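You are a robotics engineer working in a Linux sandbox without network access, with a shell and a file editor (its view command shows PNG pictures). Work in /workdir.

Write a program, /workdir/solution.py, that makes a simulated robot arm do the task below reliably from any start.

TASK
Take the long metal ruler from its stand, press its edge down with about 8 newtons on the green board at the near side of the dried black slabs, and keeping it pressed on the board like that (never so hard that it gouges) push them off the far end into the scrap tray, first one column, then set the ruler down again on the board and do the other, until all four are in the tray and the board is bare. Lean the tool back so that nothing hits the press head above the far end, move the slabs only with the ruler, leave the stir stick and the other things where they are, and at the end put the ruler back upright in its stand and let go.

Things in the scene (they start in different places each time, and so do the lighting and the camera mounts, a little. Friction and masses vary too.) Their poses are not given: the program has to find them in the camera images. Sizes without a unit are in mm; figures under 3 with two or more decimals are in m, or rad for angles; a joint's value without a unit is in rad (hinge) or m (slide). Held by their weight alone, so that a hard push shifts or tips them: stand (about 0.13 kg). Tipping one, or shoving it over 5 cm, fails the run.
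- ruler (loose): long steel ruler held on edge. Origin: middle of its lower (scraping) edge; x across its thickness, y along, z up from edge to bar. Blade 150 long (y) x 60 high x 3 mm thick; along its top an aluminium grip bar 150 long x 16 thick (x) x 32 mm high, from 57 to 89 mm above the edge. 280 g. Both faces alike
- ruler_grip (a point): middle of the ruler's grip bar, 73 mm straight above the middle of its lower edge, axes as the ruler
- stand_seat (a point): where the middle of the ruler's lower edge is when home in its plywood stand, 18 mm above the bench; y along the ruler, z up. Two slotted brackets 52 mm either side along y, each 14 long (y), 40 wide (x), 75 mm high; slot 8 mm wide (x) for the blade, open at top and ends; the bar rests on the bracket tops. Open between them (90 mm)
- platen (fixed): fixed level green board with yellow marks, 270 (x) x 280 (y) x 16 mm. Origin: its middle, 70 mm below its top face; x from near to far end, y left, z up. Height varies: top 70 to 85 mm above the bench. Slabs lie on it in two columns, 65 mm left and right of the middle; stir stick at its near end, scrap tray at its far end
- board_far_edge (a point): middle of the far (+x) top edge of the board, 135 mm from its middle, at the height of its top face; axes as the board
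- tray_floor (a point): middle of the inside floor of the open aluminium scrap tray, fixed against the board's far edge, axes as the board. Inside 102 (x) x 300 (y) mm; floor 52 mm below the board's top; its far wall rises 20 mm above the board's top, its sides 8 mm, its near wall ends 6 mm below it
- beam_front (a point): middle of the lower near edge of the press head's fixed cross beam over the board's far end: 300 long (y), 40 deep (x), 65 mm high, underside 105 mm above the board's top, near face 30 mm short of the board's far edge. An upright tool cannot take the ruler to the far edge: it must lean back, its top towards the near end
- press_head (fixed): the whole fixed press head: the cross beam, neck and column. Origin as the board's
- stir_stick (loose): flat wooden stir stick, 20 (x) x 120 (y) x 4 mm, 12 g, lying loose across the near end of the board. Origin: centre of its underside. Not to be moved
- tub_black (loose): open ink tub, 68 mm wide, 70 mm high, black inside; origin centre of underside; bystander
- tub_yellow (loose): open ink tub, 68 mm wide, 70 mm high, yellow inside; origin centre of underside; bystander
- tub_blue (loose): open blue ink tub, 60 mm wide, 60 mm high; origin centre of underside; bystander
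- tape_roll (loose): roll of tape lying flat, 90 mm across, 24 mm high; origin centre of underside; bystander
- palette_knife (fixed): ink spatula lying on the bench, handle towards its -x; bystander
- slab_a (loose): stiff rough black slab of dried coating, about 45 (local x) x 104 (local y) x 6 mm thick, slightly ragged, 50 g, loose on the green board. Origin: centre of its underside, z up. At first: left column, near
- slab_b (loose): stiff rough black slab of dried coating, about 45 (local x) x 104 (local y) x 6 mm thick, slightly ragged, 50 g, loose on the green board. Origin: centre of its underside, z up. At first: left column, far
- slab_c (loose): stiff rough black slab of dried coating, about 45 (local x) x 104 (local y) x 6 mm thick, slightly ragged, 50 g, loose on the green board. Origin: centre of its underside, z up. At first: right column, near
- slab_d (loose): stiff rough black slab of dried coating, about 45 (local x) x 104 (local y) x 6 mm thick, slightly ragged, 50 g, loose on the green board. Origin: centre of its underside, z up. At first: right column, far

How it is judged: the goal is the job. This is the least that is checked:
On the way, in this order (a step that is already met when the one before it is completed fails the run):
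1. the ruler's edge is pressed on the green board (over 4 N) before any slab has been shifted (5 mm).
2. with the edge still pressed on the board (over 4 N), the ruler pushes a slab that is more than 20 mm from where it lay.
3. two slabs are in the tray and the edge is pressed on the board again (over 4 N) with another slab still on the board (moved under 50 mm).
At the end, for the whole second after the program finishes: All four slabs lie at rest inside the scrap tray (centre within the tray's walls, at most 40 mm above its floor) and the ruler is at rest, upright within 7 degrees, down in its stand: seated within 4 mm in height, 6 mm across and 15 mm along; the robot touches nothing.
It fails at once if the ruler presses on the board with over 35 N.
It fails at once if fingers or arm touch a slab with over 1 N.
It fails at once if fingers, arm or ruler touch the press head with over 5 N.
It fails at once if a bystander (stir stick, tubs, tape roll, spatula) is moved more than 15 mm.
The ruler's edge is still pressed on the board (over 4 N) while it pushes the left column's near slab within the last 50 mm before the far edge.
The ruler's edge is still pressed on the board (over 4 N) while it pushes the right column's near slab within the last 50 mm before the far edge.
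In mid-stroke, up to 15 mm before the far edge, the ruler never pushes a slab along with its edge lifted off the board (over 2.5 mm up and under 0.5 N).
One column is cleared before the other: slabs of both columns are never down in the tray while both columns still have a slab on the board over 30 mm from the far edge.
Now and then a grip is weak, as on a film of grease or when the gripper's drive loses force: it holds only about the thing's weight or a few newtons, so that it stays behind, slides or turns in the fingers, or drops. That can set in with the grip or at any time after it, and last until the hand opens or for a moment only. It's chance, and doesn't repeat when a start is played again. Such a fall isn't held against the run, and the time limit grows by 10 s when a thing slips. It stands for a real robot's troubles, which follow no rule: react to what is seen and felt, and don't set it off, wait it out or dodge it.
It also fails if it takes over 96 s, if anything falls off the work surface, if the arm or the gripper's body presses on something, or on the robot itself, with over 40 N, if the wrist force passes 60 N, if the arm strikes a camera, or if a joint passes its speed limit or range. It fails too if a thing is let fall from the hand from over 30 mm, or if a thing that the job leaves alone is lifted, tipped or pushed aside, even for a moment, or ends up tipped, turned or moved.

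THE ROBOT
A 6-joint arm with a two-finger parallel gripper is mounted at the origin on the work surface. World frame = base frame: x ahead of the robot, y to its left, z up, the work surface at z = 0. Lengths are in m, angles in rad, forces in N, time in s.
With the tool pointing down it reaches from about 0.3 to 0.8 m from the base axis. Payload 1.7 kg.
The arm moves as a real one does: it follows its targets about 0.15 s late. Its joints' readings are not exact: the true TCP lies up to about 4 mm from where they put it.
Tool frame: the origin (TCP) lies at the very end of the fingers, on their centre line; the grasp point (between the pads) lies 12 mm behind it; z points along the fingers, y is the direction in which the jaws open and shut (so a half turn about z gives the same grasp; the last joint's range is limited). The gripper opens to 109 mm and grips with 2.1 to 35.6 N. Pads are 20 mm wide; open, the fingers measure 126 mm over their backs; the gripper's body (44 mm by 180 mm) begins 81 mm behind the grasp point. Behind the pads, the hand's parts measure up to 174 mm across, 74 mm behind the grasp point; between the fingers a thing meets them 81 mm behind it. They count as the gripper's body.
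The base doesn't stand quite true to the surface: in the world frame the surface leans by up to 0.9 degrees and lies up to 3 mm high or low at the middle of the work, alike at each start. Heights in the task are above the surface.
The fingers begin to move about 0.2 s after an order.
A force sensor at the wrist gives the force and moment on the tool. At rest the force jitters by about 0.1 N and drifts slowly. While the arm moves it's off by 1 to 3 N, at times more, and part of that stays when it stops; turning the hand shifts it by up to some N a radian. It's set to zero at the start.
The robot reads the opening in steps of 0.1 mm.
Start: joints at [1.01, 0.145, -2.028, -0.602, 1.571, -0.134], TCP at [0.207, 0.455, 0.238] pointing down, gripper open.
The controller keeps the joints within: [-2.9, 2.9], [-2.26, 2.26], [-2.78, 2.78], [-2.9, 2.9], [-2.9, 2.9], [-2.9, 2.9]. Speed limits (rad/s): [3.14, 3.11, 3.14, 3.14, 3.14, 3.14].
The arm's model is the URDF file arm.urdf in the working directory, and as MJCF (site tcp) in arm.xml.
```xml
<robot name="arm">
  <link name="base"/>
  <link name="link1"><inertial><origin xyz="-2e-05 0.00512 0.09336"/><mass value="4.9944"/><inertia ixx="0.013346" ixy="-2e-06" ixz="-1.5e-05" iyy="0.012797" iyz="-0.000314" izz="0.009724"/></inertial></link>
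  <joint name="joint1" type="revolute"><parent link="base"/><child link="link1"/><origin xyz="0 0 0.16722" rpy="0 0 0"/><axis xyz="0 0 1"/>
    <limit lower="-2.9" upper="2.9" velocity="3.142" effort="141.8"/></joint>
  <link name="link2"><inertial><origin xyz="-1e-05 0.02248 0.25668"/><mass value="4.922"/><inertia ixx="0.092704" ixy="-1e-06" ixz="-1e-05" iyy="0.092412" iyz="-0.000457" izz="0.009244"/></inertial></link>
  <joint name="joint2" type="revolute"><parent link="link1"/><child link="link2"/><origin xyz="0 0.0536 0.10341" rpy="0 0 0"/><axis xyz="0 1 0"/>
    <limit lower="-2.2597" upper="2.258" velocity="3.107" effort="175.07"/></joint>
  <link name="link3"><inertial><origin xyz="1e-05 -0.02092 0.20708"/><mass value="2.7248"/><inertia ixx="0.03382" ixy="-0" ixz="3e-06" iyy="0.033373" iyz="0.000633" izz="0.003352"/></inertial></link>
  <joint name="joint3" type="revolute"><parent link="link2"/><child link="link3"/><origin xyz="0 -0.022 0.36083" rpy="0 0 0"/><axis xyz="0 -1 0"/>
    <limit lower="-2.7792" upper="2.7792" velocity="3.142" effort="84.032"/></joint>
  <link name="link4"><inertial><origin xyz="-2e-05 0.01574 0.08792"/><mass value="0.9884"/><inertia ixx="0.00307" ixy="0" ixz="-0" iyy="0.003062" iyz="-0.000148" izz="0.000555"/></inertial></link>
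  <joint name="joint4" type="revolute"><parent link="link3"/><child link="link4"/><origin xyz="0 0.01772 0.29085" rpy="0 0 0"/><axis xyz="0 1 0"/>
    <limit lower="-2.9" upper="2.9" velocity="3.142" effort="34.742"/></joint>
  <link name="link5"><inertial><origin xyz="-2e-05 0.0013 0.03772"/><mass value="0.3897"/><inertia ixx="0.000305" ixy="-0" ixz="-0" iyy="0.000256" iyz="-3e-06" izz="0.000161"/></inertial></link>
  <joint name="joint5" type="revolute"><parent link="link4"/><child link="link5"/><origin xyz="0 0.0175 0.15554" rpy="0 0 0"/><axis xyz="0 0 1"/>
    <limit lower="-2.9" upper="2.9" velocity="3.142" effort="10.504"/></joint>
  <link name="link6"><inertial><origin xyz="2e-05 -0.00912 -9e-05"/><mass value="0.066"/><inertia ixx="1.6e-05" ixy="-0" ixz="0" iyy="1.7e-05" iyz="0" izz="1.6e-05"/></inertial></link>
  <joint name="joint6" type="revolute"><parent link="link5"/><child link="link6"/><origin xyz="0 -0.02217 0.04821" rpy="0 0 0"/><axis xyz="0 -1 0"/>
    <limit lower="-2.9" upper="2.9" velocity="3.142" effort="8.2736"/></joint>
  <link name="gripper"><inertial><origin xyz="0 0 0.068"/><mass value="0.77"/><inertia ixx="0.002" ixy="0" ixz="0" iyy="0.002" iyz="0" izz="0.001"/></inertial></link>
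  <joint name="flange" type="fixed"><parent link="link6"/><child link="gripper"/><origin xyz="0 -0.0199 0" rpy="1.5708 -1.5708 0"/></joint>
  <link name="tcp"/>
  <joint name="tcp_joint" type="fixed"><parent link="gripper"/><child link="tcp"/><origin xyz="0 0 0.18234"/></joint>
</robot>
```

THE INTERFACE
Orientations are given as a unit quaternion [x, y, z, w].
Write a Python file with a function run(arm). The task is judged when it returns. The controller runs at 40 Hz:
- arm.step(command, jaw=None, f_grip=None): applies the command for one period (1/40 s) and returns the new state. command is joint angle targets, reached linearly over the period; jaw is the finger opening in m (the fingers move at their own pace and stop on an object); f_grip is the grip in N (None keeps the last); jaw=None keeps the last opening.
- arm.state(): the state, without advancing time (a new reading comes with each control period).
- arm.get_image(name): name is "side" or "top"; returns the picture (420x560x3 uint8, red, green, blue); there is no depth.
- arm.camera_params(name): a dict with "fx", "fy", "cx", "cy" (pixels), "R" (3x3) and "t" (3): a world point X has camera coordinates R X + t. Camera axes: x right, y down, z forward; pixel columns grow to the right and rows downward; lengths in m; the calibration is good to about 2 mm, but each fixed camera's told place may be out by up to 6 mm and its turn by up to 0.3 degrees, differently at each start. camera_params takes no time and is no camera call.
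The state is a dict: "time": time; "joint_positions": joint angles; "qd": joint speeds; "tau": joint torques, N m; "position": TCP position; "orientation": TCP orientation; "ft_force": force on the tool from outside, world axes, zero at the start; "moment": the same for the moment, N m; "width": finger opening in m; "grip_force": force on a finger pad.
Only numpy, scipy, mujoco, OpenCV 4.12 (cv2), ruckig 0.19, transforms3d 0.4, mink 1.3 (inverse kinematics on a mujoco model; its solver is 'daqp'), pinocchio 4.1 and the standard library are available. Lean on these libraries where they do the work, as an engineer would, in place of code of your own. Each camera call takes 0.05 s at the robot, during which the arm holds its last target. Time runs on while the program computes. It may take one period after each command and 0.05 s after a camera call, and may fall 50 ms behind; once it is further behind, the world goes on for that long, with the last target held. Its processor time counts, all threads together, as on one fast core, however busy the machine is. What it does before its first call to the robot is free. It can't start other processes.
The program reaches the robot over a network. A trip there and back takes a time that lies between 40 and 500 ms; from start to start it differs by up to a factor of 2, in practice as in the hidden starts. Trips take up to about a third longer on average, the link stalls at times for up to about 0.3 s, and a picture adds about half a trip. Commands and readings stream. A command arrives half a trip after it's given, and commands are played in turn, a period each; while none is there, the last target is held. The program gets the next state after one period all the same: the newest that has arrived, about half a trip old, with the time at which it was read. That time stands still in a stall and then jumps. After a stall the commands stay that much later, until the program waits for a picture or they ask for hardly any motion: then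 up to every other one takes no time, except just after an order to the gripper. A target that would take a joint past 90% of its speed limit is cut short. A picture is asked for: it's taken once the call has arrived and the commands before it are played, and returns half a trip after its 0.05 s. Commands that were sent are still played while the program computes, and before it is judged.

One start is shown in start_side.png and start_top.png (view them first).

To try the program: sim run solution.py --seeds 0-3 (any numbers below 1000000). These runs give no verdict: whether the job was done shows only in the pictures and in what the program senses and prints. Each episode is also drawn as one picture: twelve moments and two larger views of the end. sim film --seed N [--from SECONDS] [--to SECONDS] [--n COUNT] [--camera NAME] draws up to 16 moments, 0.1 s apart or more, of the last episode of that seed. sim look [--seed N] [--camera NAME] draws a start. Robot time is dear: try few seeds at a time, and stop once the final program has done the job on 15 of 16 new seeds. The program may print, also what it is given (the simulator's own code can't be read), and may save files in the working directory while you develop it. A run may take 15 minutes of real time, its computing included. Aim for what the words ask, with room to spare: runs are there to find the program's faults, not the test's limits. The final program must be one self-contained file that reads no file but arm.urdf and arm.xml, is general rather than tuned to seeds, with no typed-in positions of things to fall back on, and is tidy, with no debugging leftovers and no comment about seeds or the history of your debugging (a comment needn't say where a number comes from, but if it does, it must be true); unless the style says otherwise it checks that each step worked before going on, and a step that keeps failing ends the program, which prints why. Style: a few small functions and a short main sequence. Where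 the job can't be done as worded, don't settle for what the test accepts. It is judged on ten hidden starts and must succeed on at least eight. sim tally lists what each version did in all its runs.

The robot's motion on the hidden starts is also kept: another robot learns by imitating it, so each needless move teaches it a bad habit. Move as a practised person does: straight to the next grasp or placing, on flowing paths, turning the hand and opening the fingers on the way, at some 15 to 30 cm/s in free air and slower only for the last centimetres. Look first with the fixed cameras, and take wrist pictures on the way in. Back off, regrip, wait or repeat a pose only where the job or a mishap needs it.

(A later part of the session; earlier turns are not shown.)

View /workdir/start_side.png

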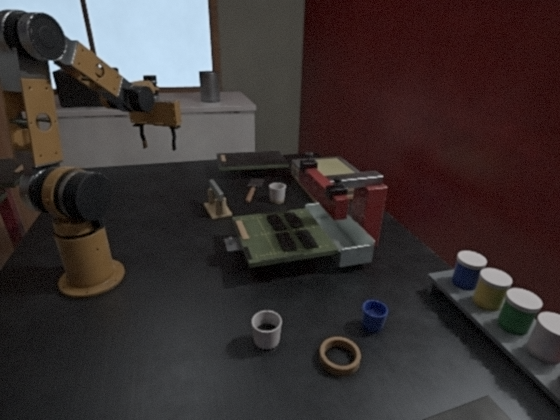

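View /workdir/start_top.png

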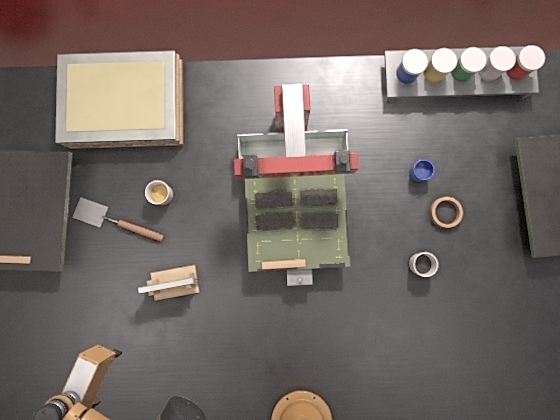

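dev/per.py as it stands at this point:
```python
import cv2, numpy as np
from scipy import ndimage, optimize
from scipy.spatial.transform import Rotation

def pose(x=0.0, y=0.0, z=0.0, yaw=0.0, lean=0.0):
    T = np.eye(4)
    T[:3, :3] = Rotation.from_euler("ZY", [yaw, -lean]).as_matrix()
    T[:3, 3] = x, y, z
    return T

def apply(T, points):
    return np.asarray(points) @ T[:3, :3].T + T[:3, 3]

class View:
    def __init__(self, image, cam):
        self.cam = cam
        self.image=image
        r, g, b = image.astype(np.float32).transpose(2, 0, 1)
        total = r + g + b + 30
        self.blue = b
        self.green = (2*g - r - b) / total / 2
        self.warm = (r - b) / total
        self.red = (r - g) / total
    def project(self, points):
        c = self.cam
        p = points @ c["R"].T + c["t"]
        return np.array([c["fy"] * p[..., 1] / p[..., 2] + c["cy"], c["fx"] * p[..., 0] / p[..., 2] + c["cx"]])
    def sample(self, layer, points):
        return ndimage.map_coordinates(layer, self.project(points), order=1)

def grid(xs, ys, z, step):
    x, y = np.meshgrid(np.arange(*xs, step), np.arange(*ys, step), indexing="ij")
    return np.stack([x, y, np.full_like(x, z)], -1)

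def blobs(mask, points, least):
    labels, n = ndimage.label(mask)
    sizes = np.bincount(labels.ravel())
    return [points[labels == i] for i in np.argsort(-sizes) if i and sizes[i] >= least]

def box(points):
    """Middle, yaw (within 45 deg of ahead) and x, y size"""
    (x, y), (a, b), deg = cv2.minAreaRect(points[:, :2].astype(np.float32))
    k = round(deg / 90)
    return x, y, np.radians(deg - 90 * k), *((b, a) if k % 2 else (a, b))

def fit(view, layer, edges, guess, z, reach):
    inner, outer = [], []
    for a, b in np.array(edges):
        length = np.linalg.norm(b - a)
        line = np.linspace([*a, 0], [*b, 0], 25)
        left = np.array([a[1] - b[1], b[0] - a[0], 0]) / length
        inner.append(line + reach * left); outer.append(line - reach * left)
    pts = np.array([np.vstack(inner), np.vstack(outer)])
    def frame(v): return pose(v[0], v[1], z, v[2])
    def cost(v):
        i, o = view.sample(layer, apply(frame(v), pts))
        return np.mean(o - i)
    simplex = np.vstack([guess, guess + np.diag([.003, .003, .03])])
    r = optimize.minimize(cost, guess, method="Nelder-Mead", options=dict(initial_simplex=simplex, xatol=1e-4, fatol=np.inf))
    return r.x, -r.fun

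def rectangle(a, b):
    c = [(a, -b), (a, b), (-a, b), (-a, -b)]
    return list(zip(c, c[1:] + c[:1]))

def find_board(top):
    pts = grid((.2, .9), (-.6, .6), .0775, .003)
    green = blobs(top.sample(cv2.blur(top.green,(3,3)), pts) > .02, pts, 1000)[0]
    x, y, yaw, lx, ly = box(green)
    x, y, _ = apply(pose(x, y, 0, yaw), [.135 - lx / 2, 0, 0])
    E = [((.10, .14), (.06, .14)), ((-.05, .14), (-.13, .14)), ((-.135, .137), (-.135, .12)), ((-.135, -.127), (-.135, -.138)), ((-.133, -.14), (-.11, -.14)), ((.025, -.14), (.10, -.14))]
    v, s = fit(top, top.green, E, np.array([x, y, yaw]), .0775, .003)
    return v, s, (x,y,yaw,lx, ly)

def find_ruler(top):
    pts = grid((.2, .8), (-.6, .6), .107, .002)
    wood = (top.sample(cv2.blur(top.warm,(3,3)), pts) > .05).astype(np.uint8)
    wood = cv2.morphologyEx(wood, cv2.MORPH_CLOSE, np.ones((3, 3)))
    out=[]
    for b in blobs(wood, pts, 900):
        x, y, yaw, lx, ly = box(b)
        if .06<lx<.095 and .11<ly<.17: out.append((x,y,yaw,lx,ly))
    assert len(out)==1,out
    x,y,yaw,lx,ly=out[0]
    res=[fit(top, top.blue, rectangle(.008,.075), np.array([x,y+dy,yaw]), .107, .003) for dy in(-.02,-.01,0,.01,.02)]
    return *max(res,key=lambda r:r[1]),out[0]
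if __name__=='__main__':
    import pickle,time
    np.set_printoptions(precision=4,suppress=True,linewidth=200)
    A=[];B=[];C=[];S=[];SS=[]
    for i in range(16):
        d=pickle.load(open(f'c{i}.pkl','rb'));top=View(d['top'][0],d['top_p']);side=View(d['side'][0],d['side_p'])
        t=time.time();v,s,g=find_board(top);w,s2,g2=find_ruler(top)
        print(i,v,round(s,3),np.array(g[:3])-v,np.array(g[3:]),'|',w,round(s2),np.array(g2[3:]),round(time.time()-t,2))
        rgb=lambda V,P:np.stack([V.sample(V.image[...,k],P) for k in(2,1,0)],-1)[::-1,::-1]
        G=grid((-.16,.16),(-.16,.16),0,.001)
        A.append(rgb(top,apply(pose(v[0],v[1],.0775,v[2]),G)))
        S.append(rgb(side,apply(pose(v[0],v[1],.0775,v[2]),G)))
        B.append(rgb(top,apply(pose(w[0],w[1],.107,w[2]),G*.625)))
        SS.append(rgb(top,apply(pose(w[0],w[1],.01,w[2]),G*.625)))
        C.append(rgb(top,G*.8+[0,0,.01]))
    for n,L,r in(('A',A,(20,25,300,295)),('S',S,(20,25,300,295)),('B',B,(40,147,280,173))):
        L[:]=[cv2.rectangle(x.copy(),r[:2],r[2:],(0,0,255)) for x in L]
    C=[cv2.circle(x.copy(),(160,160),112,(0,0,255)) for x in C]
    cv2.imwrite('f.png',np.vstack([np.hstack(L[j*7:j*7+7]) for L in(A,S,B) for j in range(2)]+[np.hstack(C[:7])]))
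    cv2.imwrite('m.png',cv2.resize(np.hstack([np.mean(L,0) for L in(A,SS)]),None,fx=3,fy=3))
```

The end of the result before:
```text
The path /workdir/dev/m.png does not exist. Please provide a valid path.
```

```bash
cd /workdir/dev; python - <<'E'
s=open('per.py').read()
a=s.index('def fit(');b=s.index("if __name__")
s=s[:a]+'''def fit(view, layer, edges, guess, z, reach):
    inner, outer = [], []
    for a, b in np.array(edges):
        line = np.linspace(a, b, 25)
        left = np.cross([0,0,1],b-a) / np.linalg.norm(b - a)
        inner.append(line + reach * left); outer.append(line - reach * left)
    pts = np.array([np.vstack(inner), np.vstack(outer)])
    def frame(v): return pose(v[0], v[1], z, v[2])
    def cost(v):
        i, o = view.sample(layer, apply(frame(v), pts))
        return np.mean(o - i)
    simplex = np.vstack([guess, guess + np.diag([.002, .002, .02])])
    r = optimize.minimize(cost, guess, method="Nelder-Mead", options=dict(initial_simplex=simplex, xatol=1e-4, fatol=np.inf))
    return r.x, -r.fun

def rectangle(a, b):
    c = [(a, -b,0), (a, b,0), (-a, b,0), (-a, -b,0)]
    return list(zip(c, c[1:] + c[:1]))

def find_board(top):
    pts = grid((.2, .9), (-.6, .6), .0775, .003)
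    green = blobs(top.sample(cv2.blur(top.green,(3,3)), pts) > .022, pts, 1000)[0]
    x, y, yaw, lx, ly = box(green)
    x, y, _ = apply(pose(x, y, 0, yaw), [.135 - lx / 2, 0, 0])
    E = [((.10, .14,0), (.06, .14,0)), ((-.05, .14,0), (-.13, .14,0)), ((-.135, .137,0), (-.135, .12,0)), ((-.135, -.127,0), (-.135, -.138,0)), ((-.133, -.14,0), (-.11, -.14,0)), ((.025, -.14,0), (.10, -.14,0))]
    v, s = fit(top, top.green, E, np.array([x, y, yaw]), .0775, .006)
    v, s = fit(top, np.log(top.image[...,1]+10.)+10*top.green, E, v, .0775, .0025)
    return v, s, (x,y,yaw,lx, ly)

def find_ruler(top):
    pts = grid((.2, .8), (-.6, .6), .107, .004)
    wood = np.clip(top.sample(top.warm, pts),0,.1)*(top.sample(top.red,pts)>0)
    cell = grid((-.1,.102),(-.1,.102),0,.004)
    best=[]
    for yaw in np.radians(np.arange(-42,43,6)):
        u,v,_=np.abs(apply(pose(yaw=-yaw),cell)).transpose(2,0,1)
        plate=(u>.012)&(u<.036)&(v<.062); rim=((u>.046)|(v>.08))&(u<.056)&(v<.09)
        k=plate/plate.sum()-rim/rim.sum()
        sc=cv2.filter2D(wood,-1,k.astype('f4'),borderType=cv2.BORDER_CONSTANT)
        best.append((sc.max(),*pts.reshape(-1,3)[sc.argmax(),:2],yaw,sc))
    s,x,y,yaw,sc=max(best)
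    second=max(b[4][np.hypot(pts[...,0]-x,pts[...,1]-y)>.07].max() for b in best)
    res=[fit(top, top.blue, rectangle(.008,.075), np.array([x+dx,y+dy,yaw]), .107, .007) for dy in(-.012,.012) for dx in (-.006,.006)]
    v=max(res,key=lambda r:r[1])[0]
    return *fit(top, top.blue, rectangle(.008,.075), v, .107, .0025),(0,0,0,s,second)
'''+s[b:]
open('per.py','w').write(s)
E
python per.py
```

View /workdir/dev/f.png

View /workdir/dev/m.png

```text
0 [0.5767 0.0545 0.1628] 0.482 [ 0.0013 -0.0004 -0.0017] [0.2548 0.2776] | [0.4365 0.3525 0.2962] 45 [0.0903 0.0711] 0.1
1 [ 0.5911 -0.0212 -0.1779] 0.506 [ 0.0043 -0.002   0.0081] [0.2521 0.2777] | [ 0.4149  0.3545 -0.1333] 108 [0.078  0.0709] 0.09
2 [ 0.5925  0.0311 -0.08  ] 0.664 [ 0.0042 -0.002  -0.0012] [0.2538 0.2823] | [ 0.451  -0.3193 -0.1313] 34 [0.0925 0.0735] 0.09
3 [ 0.5772 -0.0193 -0.1466] 0.623 [ 0.0051 -0.0019  0.0047] [0.2618 0.2792] | [ 0.4396 -0.3237 -0.0731] 50 [0.095  0.0741] 0.1
4 [ 0.5644 -0.0312  0.026 ] 0.601 [ 0.0038 -0.0014 -0.0082] [0.2582 0.2788] | [ 0.4174 -0.3276  0.1075] 38 [0.0872 0.0679] 0.09
5 [ 0.5944  0.0014 -0.1544] 0.521 [0.0062 0.0027 0.0125] [0.2516 0.2792] | [ 0.4212 -0.3273  0.3207] 65 [0.0765 0.0743] 0.1
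6 [ 0.6021 -0.0188  0.0976] 0.644 [ 0.0046  0.0001 -0.0069] [0.2521 0.2765] | [ 0.7488 -0.0425  0.1045] 14 [0.0746 0.0712] 0.1
7 [ 0.5844  0.0372 -0.0976] 0.654 [ 0.0076 -0.0018  0.0059] [0.2556 0.2766] | [ 0.4004  0.3328 -0.2058] 110 [0.0876 0.0739] 0.09
8 [0.5741 0.0463 0.103 ] 0.649 [ 0.0002  0.0023 -0.0071] [0.2561 0.2805] | [ 0.4108  0.338  -0.0917] 98 [0.0868 0.0721] 0.09
9 [ 0.5804 -0.0178 -0.0411] 0.536 [0.008  0.0011 0.0066] [0.2468 0.2698] | [0.423  0.354  0.0234] 100 [0.087  0.0674] 0.1
10 [ 0.5716  0.0479 -0.1185] 0.682 [0.0051 0.0009 0.0212] [0.2516 0.2787] | [0.4497 0.3393 0.1829] 109 [0.0843 0.0707] 0.09
11 [ 0.5988 -0.0294 -0.1299] 0.449 [ 0.0042 -0.0017  0.0056] [0.2519 0.278 ] | [ 0.4124 -0.3356 -0.2393] 49 [0.0834 0.0736] 0.09
12 [ 0.5591 -0.0004 -0.1674] 0.541 [ 0.0047 -0.      0.0022] [0.251  0.2767] | [ 0.3988  0.3562 -0.2444] 79 [0.0795 0.0674] 0.1
13 [ 0.5995  0.0375 -0.0867] 0.448 [ 0.0069 -0.0012  0.0004] [0.2501 0.2744] | [ 0.4493  0.3504 -0.3102] 104 [0.0718 0.0707] 0.09
14 [ 0.5912 -0.0087  0.1338] 0.6 [0.0005 0.0029 0.0116] [0.2651 0.28  ] | [ 0.4468 -0.3369 -0.1082] 47 [0.0813 0.0693] 0.09
15 [ 0.5879  0.0348 -0.1616] 0.46 [-0.0022 -0.0006 -0.0078] [0.2553 0.2732] | [ 0.4046  0.341  -0.225 ] 81 [0.0768 0.052 ] 0.09
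[ WARN:0@2.907] global loadsave.cpp:1063 imwrite_ Unsupported depth image for selected encoder is fallbacked to CV_8U.
```

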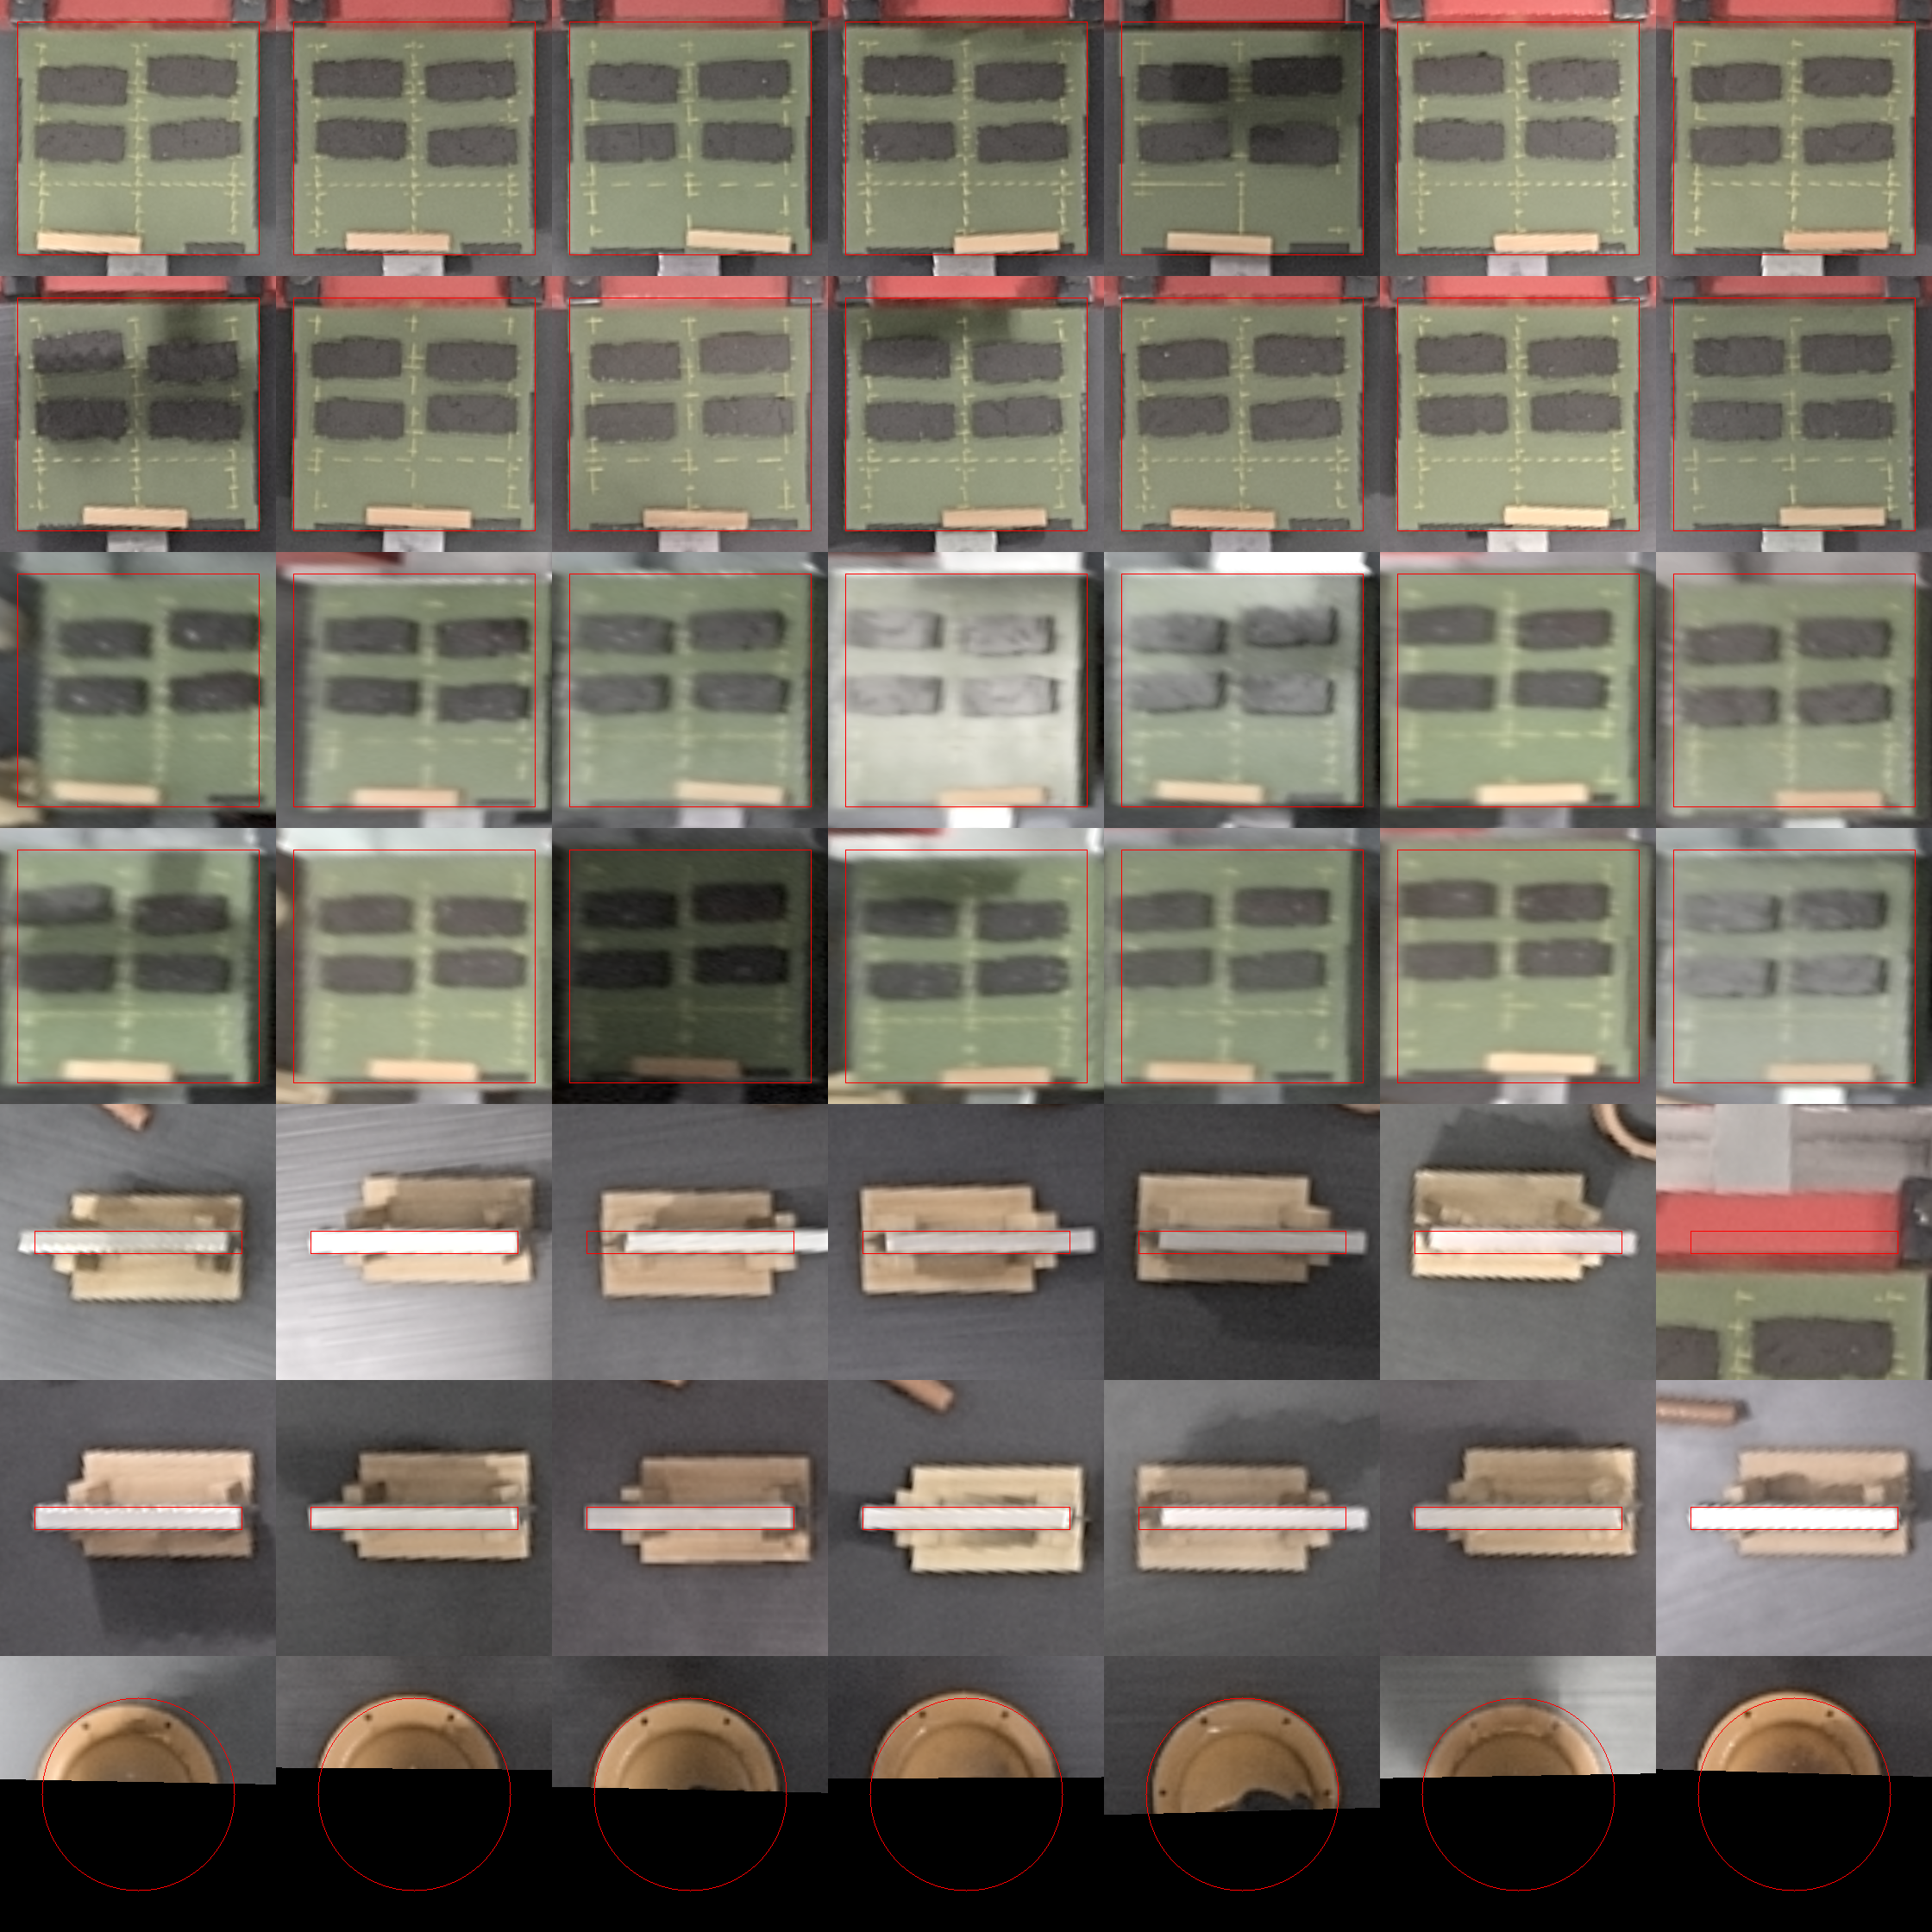

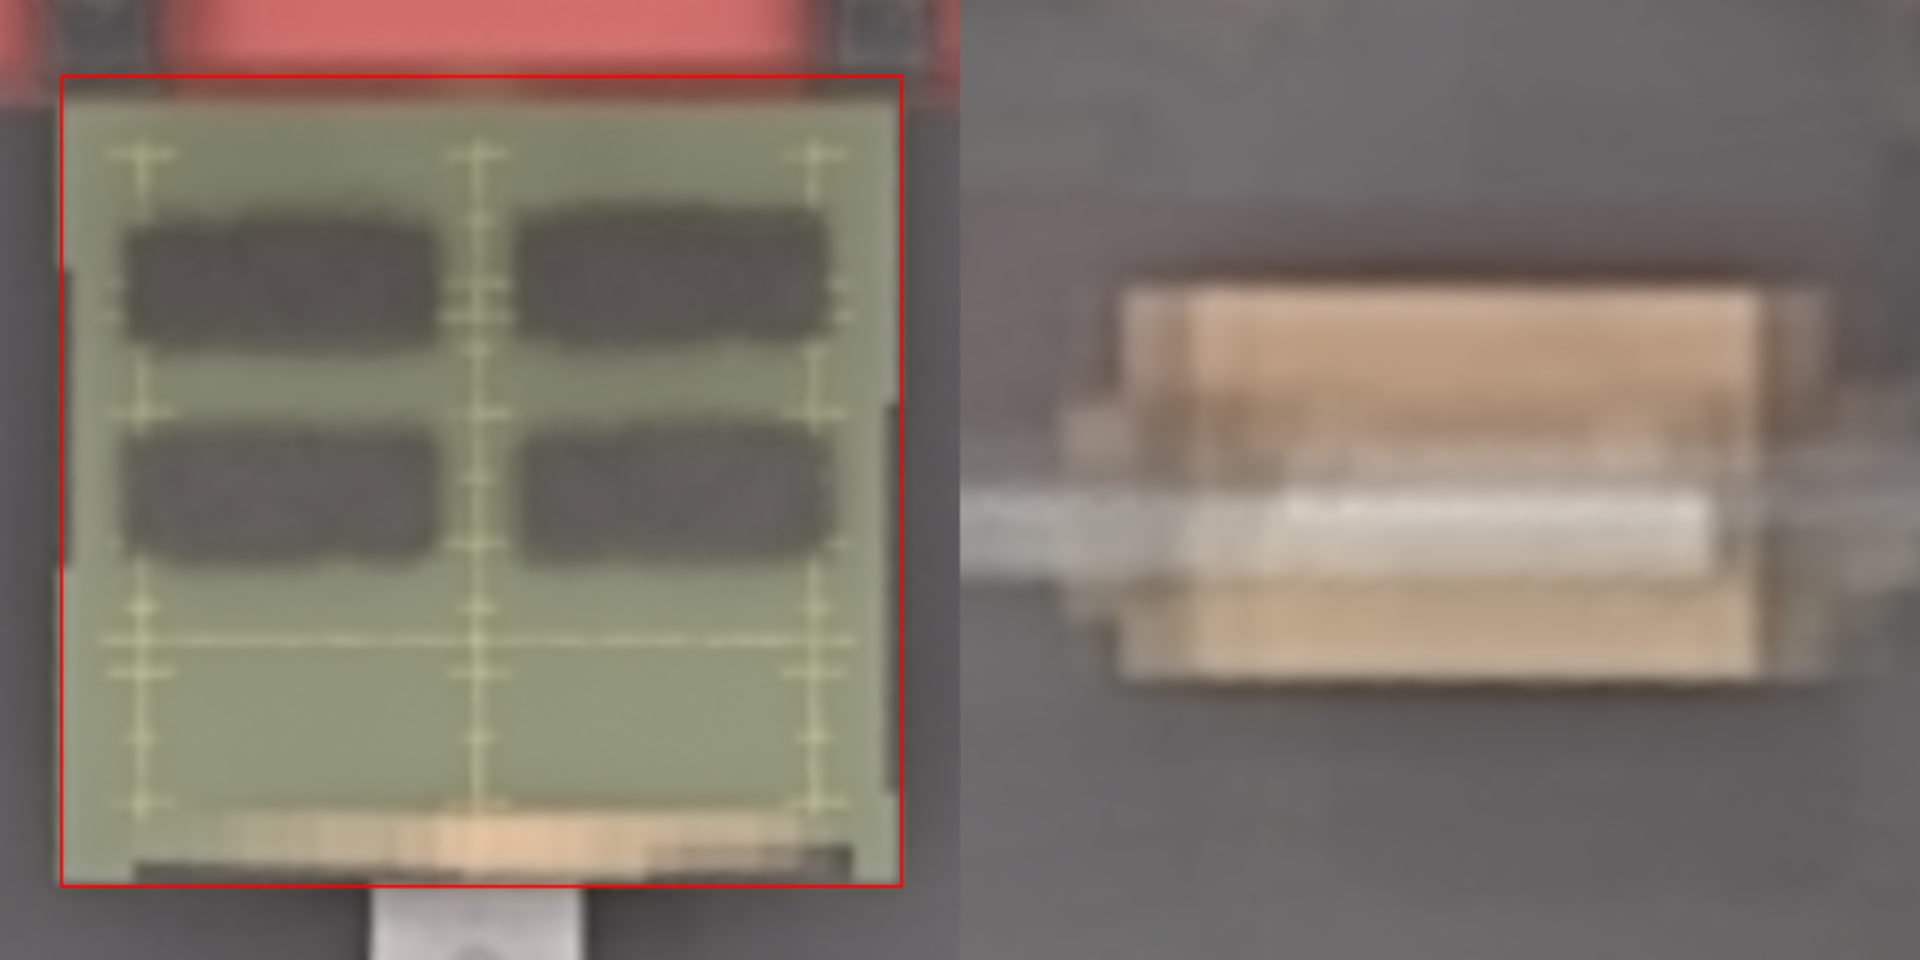

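```bash
cd /workdir/dev; python - <<'E'
s=open('per.py').read()
s=s.replace("(-.6, .6), .107, .004)","(-.6, .6), .02, .004)").replace("*(top.sample(top.red,pts)>0)","*(abs(top.sample(top.red,pts)-.06)<.06)")
a=s.index("    res=[fit(");b=s.index("if __name")
s=s[:a]+'''    v,_=fit(top, top.blue, rectangle(.008,.075)[::2], np.array([x,y,yaw]), .107, .007)
    T=pose(v[0],v[1],0,v[2]); along=apply(np.linalg.inv(T),[x,y,0])[1]
    res=[fit(top, top.blue, rectangle(.008,.075), np.array([*apply(T,[0,along+dy,0])[:2],v[2]]), .107, .003) for dy in(-.008,0,.008)]
    v,sc=max(res,key=lambda r:r[1])
    return v,sc,(0,0,0,s,second,x-v[0],y-v[1],yaw-v[2])
'''+s[b:]
open('per.py','w').write(s)
E
python per.py 2>&1| cut -d'|' -f2
cat > log.py <<'E'

import pickle as _p, time as _t
class _Log:
    def __init__(s,a): s.a=a; s.L=[]; s.I=[]; s.N=[]
    def step(s,q,jaw=None,f_grip=None):
        st=s.a.step(q,jaw=jaw,f_grip=f_grip); s.L.append(dict(st,cmd=np.array(q),jaw=jaw)); return st
    def state(s): return s.a.state()
    def camera_params(s,n): return s.a.camera_params(n)
    def get_image(s,n):
        im=s.a.get_image(n); s.I.append((n,im,s.a.camera_params(n),s.a.state(),len(s.L))); return im
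_run=run
def run(arm):
    l=_Log(arm)
    try: _run(l)
    finally:
        l.get_image('top');l.get_image('side')
        f="/workdir/dev/log_%d.pkl"%(_t.time_ns()//1000%10**12); _p.dump((l.L,l.I),open(f,'wb')); print(f)
E
cat > e1.py <<'E'
import mujoco
m=mujoco.MjModel.from_xml_path('arm.xml');d=mujoco.MjData(m)
def fk(q):
    d.qpos[:]=q;mujoco.mj_kinematics(m,d);mujoco.mj_comPos(m,d)
    T=np.eye(4);T[:3,:3]=d.site_xmat[0].reshape(3,3);T[:3,3]=d.site_xpos[0];return T
def ik(q,T):
    J=np.zeros((6,6))
    for _ in range(3):
        C=fk(q);e=np.r_[T[:3,3]-C[:3,3],Rotation.from_matrix(T[:3,:3]@C[:3,:3].T).as_rotvec()]
        mujoco.mj_jacSite(m,d,J[:3],J[3:],0);q=q+np.linalg.solve(J,e)
    return q
G=np.array([[0,1,0,0],[1,0,0,0],[0,0,-1,.061],[0,0,0,1.]])
def run(arm):
    top=View(arm.get_image('top'),arm.camera_params('top'));arm.get_image('side')
    b=find_board(top)[0];r=find_ruler(top)[0];print(b,r)
    S=dict(q=arm.state()['joint_positions'])
    T=fk(S['q'])@np.linalg.inv(G);S['p']=np.array([*T[:3,3],np.arctan2(T[1,0],T[0,0]),0])
    def step(p,**k):
        S['p']=np.array(p);S['q']=ik(S['q'],pose(*p)@G);return arm.step(S['q'],**k)
    def go(p,t,**k):
        a=S['p'];n=int(t*40)
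        for u in np.arange(1,n+1)/n: s=step(a+(np.array(p)-a)*(10*u**3-15*u**4+6*u**5),**k)
        return s
    def pics(): go(S['p'],.3);arm.get_image('top');arm.get_image('side')
    R=lambda z:[r[0],r[1],z,r[2],0]
    go(R(.16),2.5,jaw=.06);go(R(.07),.8);pics();go(R(.018),.8);pics()
    for w in np.linspace(.05,.01,80): step(S['p'],jaw=w,f_grip=35.6)
    go(S['p'],.6,jaw=0);go(R(.14),1.2);pics()
    def B(x,y,z,l): return [*apply(pose(b[0],b[1],0,b[2]),[x,y,z]),b[2],np.radians(l)]
    y=.075*np.sign(r[1])
    go(B(-.05,y,.14,25),1.6);go(B(-.05,y,.095,25),.7);pics()
    f0=go(S['p'],.2)['ft_force'][2];z=.095
    while z>.058:
        z-=.005/40;f=step(B(-.05,y,z,25))['ft_force'][2]-f0
        if f>6:break
    go(S['p'],1);print(z,f0)
    for u in np.linspace(0,1,200):
        u=u*u*(3-2*u)
        f=step(B(-.05+.175*u,y,z,25+23*u))['ft_force'][2]-f0;z+=np.clip((f-8)*.0003,-.005,.005)/40
    pics();go(B(.09,y,z+.03,46),1);pics();go(B(-.05,y,.14,25),1.3);pics();go(R(.14),1.6);go(R(.085),.7);pics()
    f0=go(S['p'],.2)['ft_force'][2];z=.085
    while z>.018:
        z-=.02/40
        if step(R(z))['ft_force'][2]-f0>5:print('hit',z);return
    go(S['p'],.8,jaw=.06);go(R(.12),1)
E
cd ..; (sed '/^if __name/,$d' dev/per.py; cat dev/e1.py dev/log.py) > dev/x.py; sim run dev/x.py --seeds 1-2; ls pics
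```

```text
[ WARN:0@2.949] global loadsave.cpp:1063 imwrite_ Unsupported depth image for selected encoder is fallbacked to CV_8U.
 [0.4336 0.3621 0.2947] 89 [ 0.0897  0.0549  0.0024 -0.0021  0.0195] 0.1
 [ 0.4149  0.3543 -0.134 ] 112 [ 0.0751  0.0504 -0.0029 -0.0023  0.0293] 0.09
 [ 0.4474 -0.3477 -0.123 ] 115 [ 0.0908  0.0558  0.0006 -0.0003  0.0183] 0.09
 [ 0.4383 -0.3421 -0.0662] 94 [0.0903 0.0543 0.0017 0.0021 0.0662] 0.09
 [ 0.4192 -0.3426  0.0964] 71 [ 0.0795  0.0514 -0.0032  0.0026 -0.0964] 0.09
 [ 0.4252 -0.3382  0.2994] 92 [ 0.0706  0.0472 -0.0012 -0.0018  0.0148] 0.09
 [ 0.4378  0.3576 -0.2989] 100 [ 0.0664  0.0525 -0.0018 -0.0016 -0.0152] 0.08
 [ 0.4006  0.3328 -0.2042] 117 [ 0.0809  0.0494 -0.0046  0.0032 -0.0053] 0.09
 [ 0.4107  0.3379 -0.0912] 104 [ 0.0798  0.0497 -0.0027  0.0021  0.0912] 0.08
 [0.4231 0.3538 0.0254] 105 [ 0.0807  0.0487  0.0009  0.0022 -0.0254] 0.08
 [0.4497 0.3393 0.1835] 116 [ 0.0806  0.0491 -0.0017  0.0007  0.026 ] 0.08
 [ 0.4085 -0.3514 -0.2503] 103 [ 0.0815  0.0511 -0.0005 -0.0006  0.0408] 0.08
 [ 0.3988  0.3562 -0.2431] 84 [ 0.0722  0.0476 -0.0028 -0.0002  0.0337] 0.08
 [ 0.4494  0.3504 -0.3098] 108 [ 0.0703  0.0517 -0.0054 -0.0024 -0.0044] 0.08
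 [ 0.4455 -0.3511 -0.0982] 93 [ 0.079   0.0475 -0.0015 -0.0049 -0.0065] 0.09
 [ 0.4048  0.3411 -0.2229] 86 [ 0.0701  0.0462 -0.0008  0.0029  0.0135] 0.08
seed 1: ran (38.34 s, 0.09 s of it while the program computed)
  peaks (forces smoothed over 0.04 s; joint_speed as a share of its limit): {'wrist_N': 9.57, 'joint_speed': 0.41}
  printed:
    [0.57668062 0.05454369 0.16277152] [0.43358326 0.36205908 0.29465879]
    0.06912499999999998 -2.141336644339077
    /workdir/dev/log_216743572294.pkl
seed 2: ran (31.78 s, 0.14 s of it while the program computed)
  peaks (forces smoothed over 0.04 s; joint_speed as a share of its limit): {'wrist_N': 9.25, 'joint_speed': 0.67}
  printed:
    [ 0.57724008 -0.01931361 -0.14663767] [ 0.43834774 -0.34210812 -0.06615867]
    0.07974999999999999 -2.9741260906954676
    hit 0.06899999999999999
    /workdir/dev/log_216741032369.pkl
seed 1 drawn, picture: /workdir/pics/film_18_1.png
seed 2 drawn, picture: /workdir/pics/film_18_2.png
2 run
film_18_1.png
film_18_2.png
```

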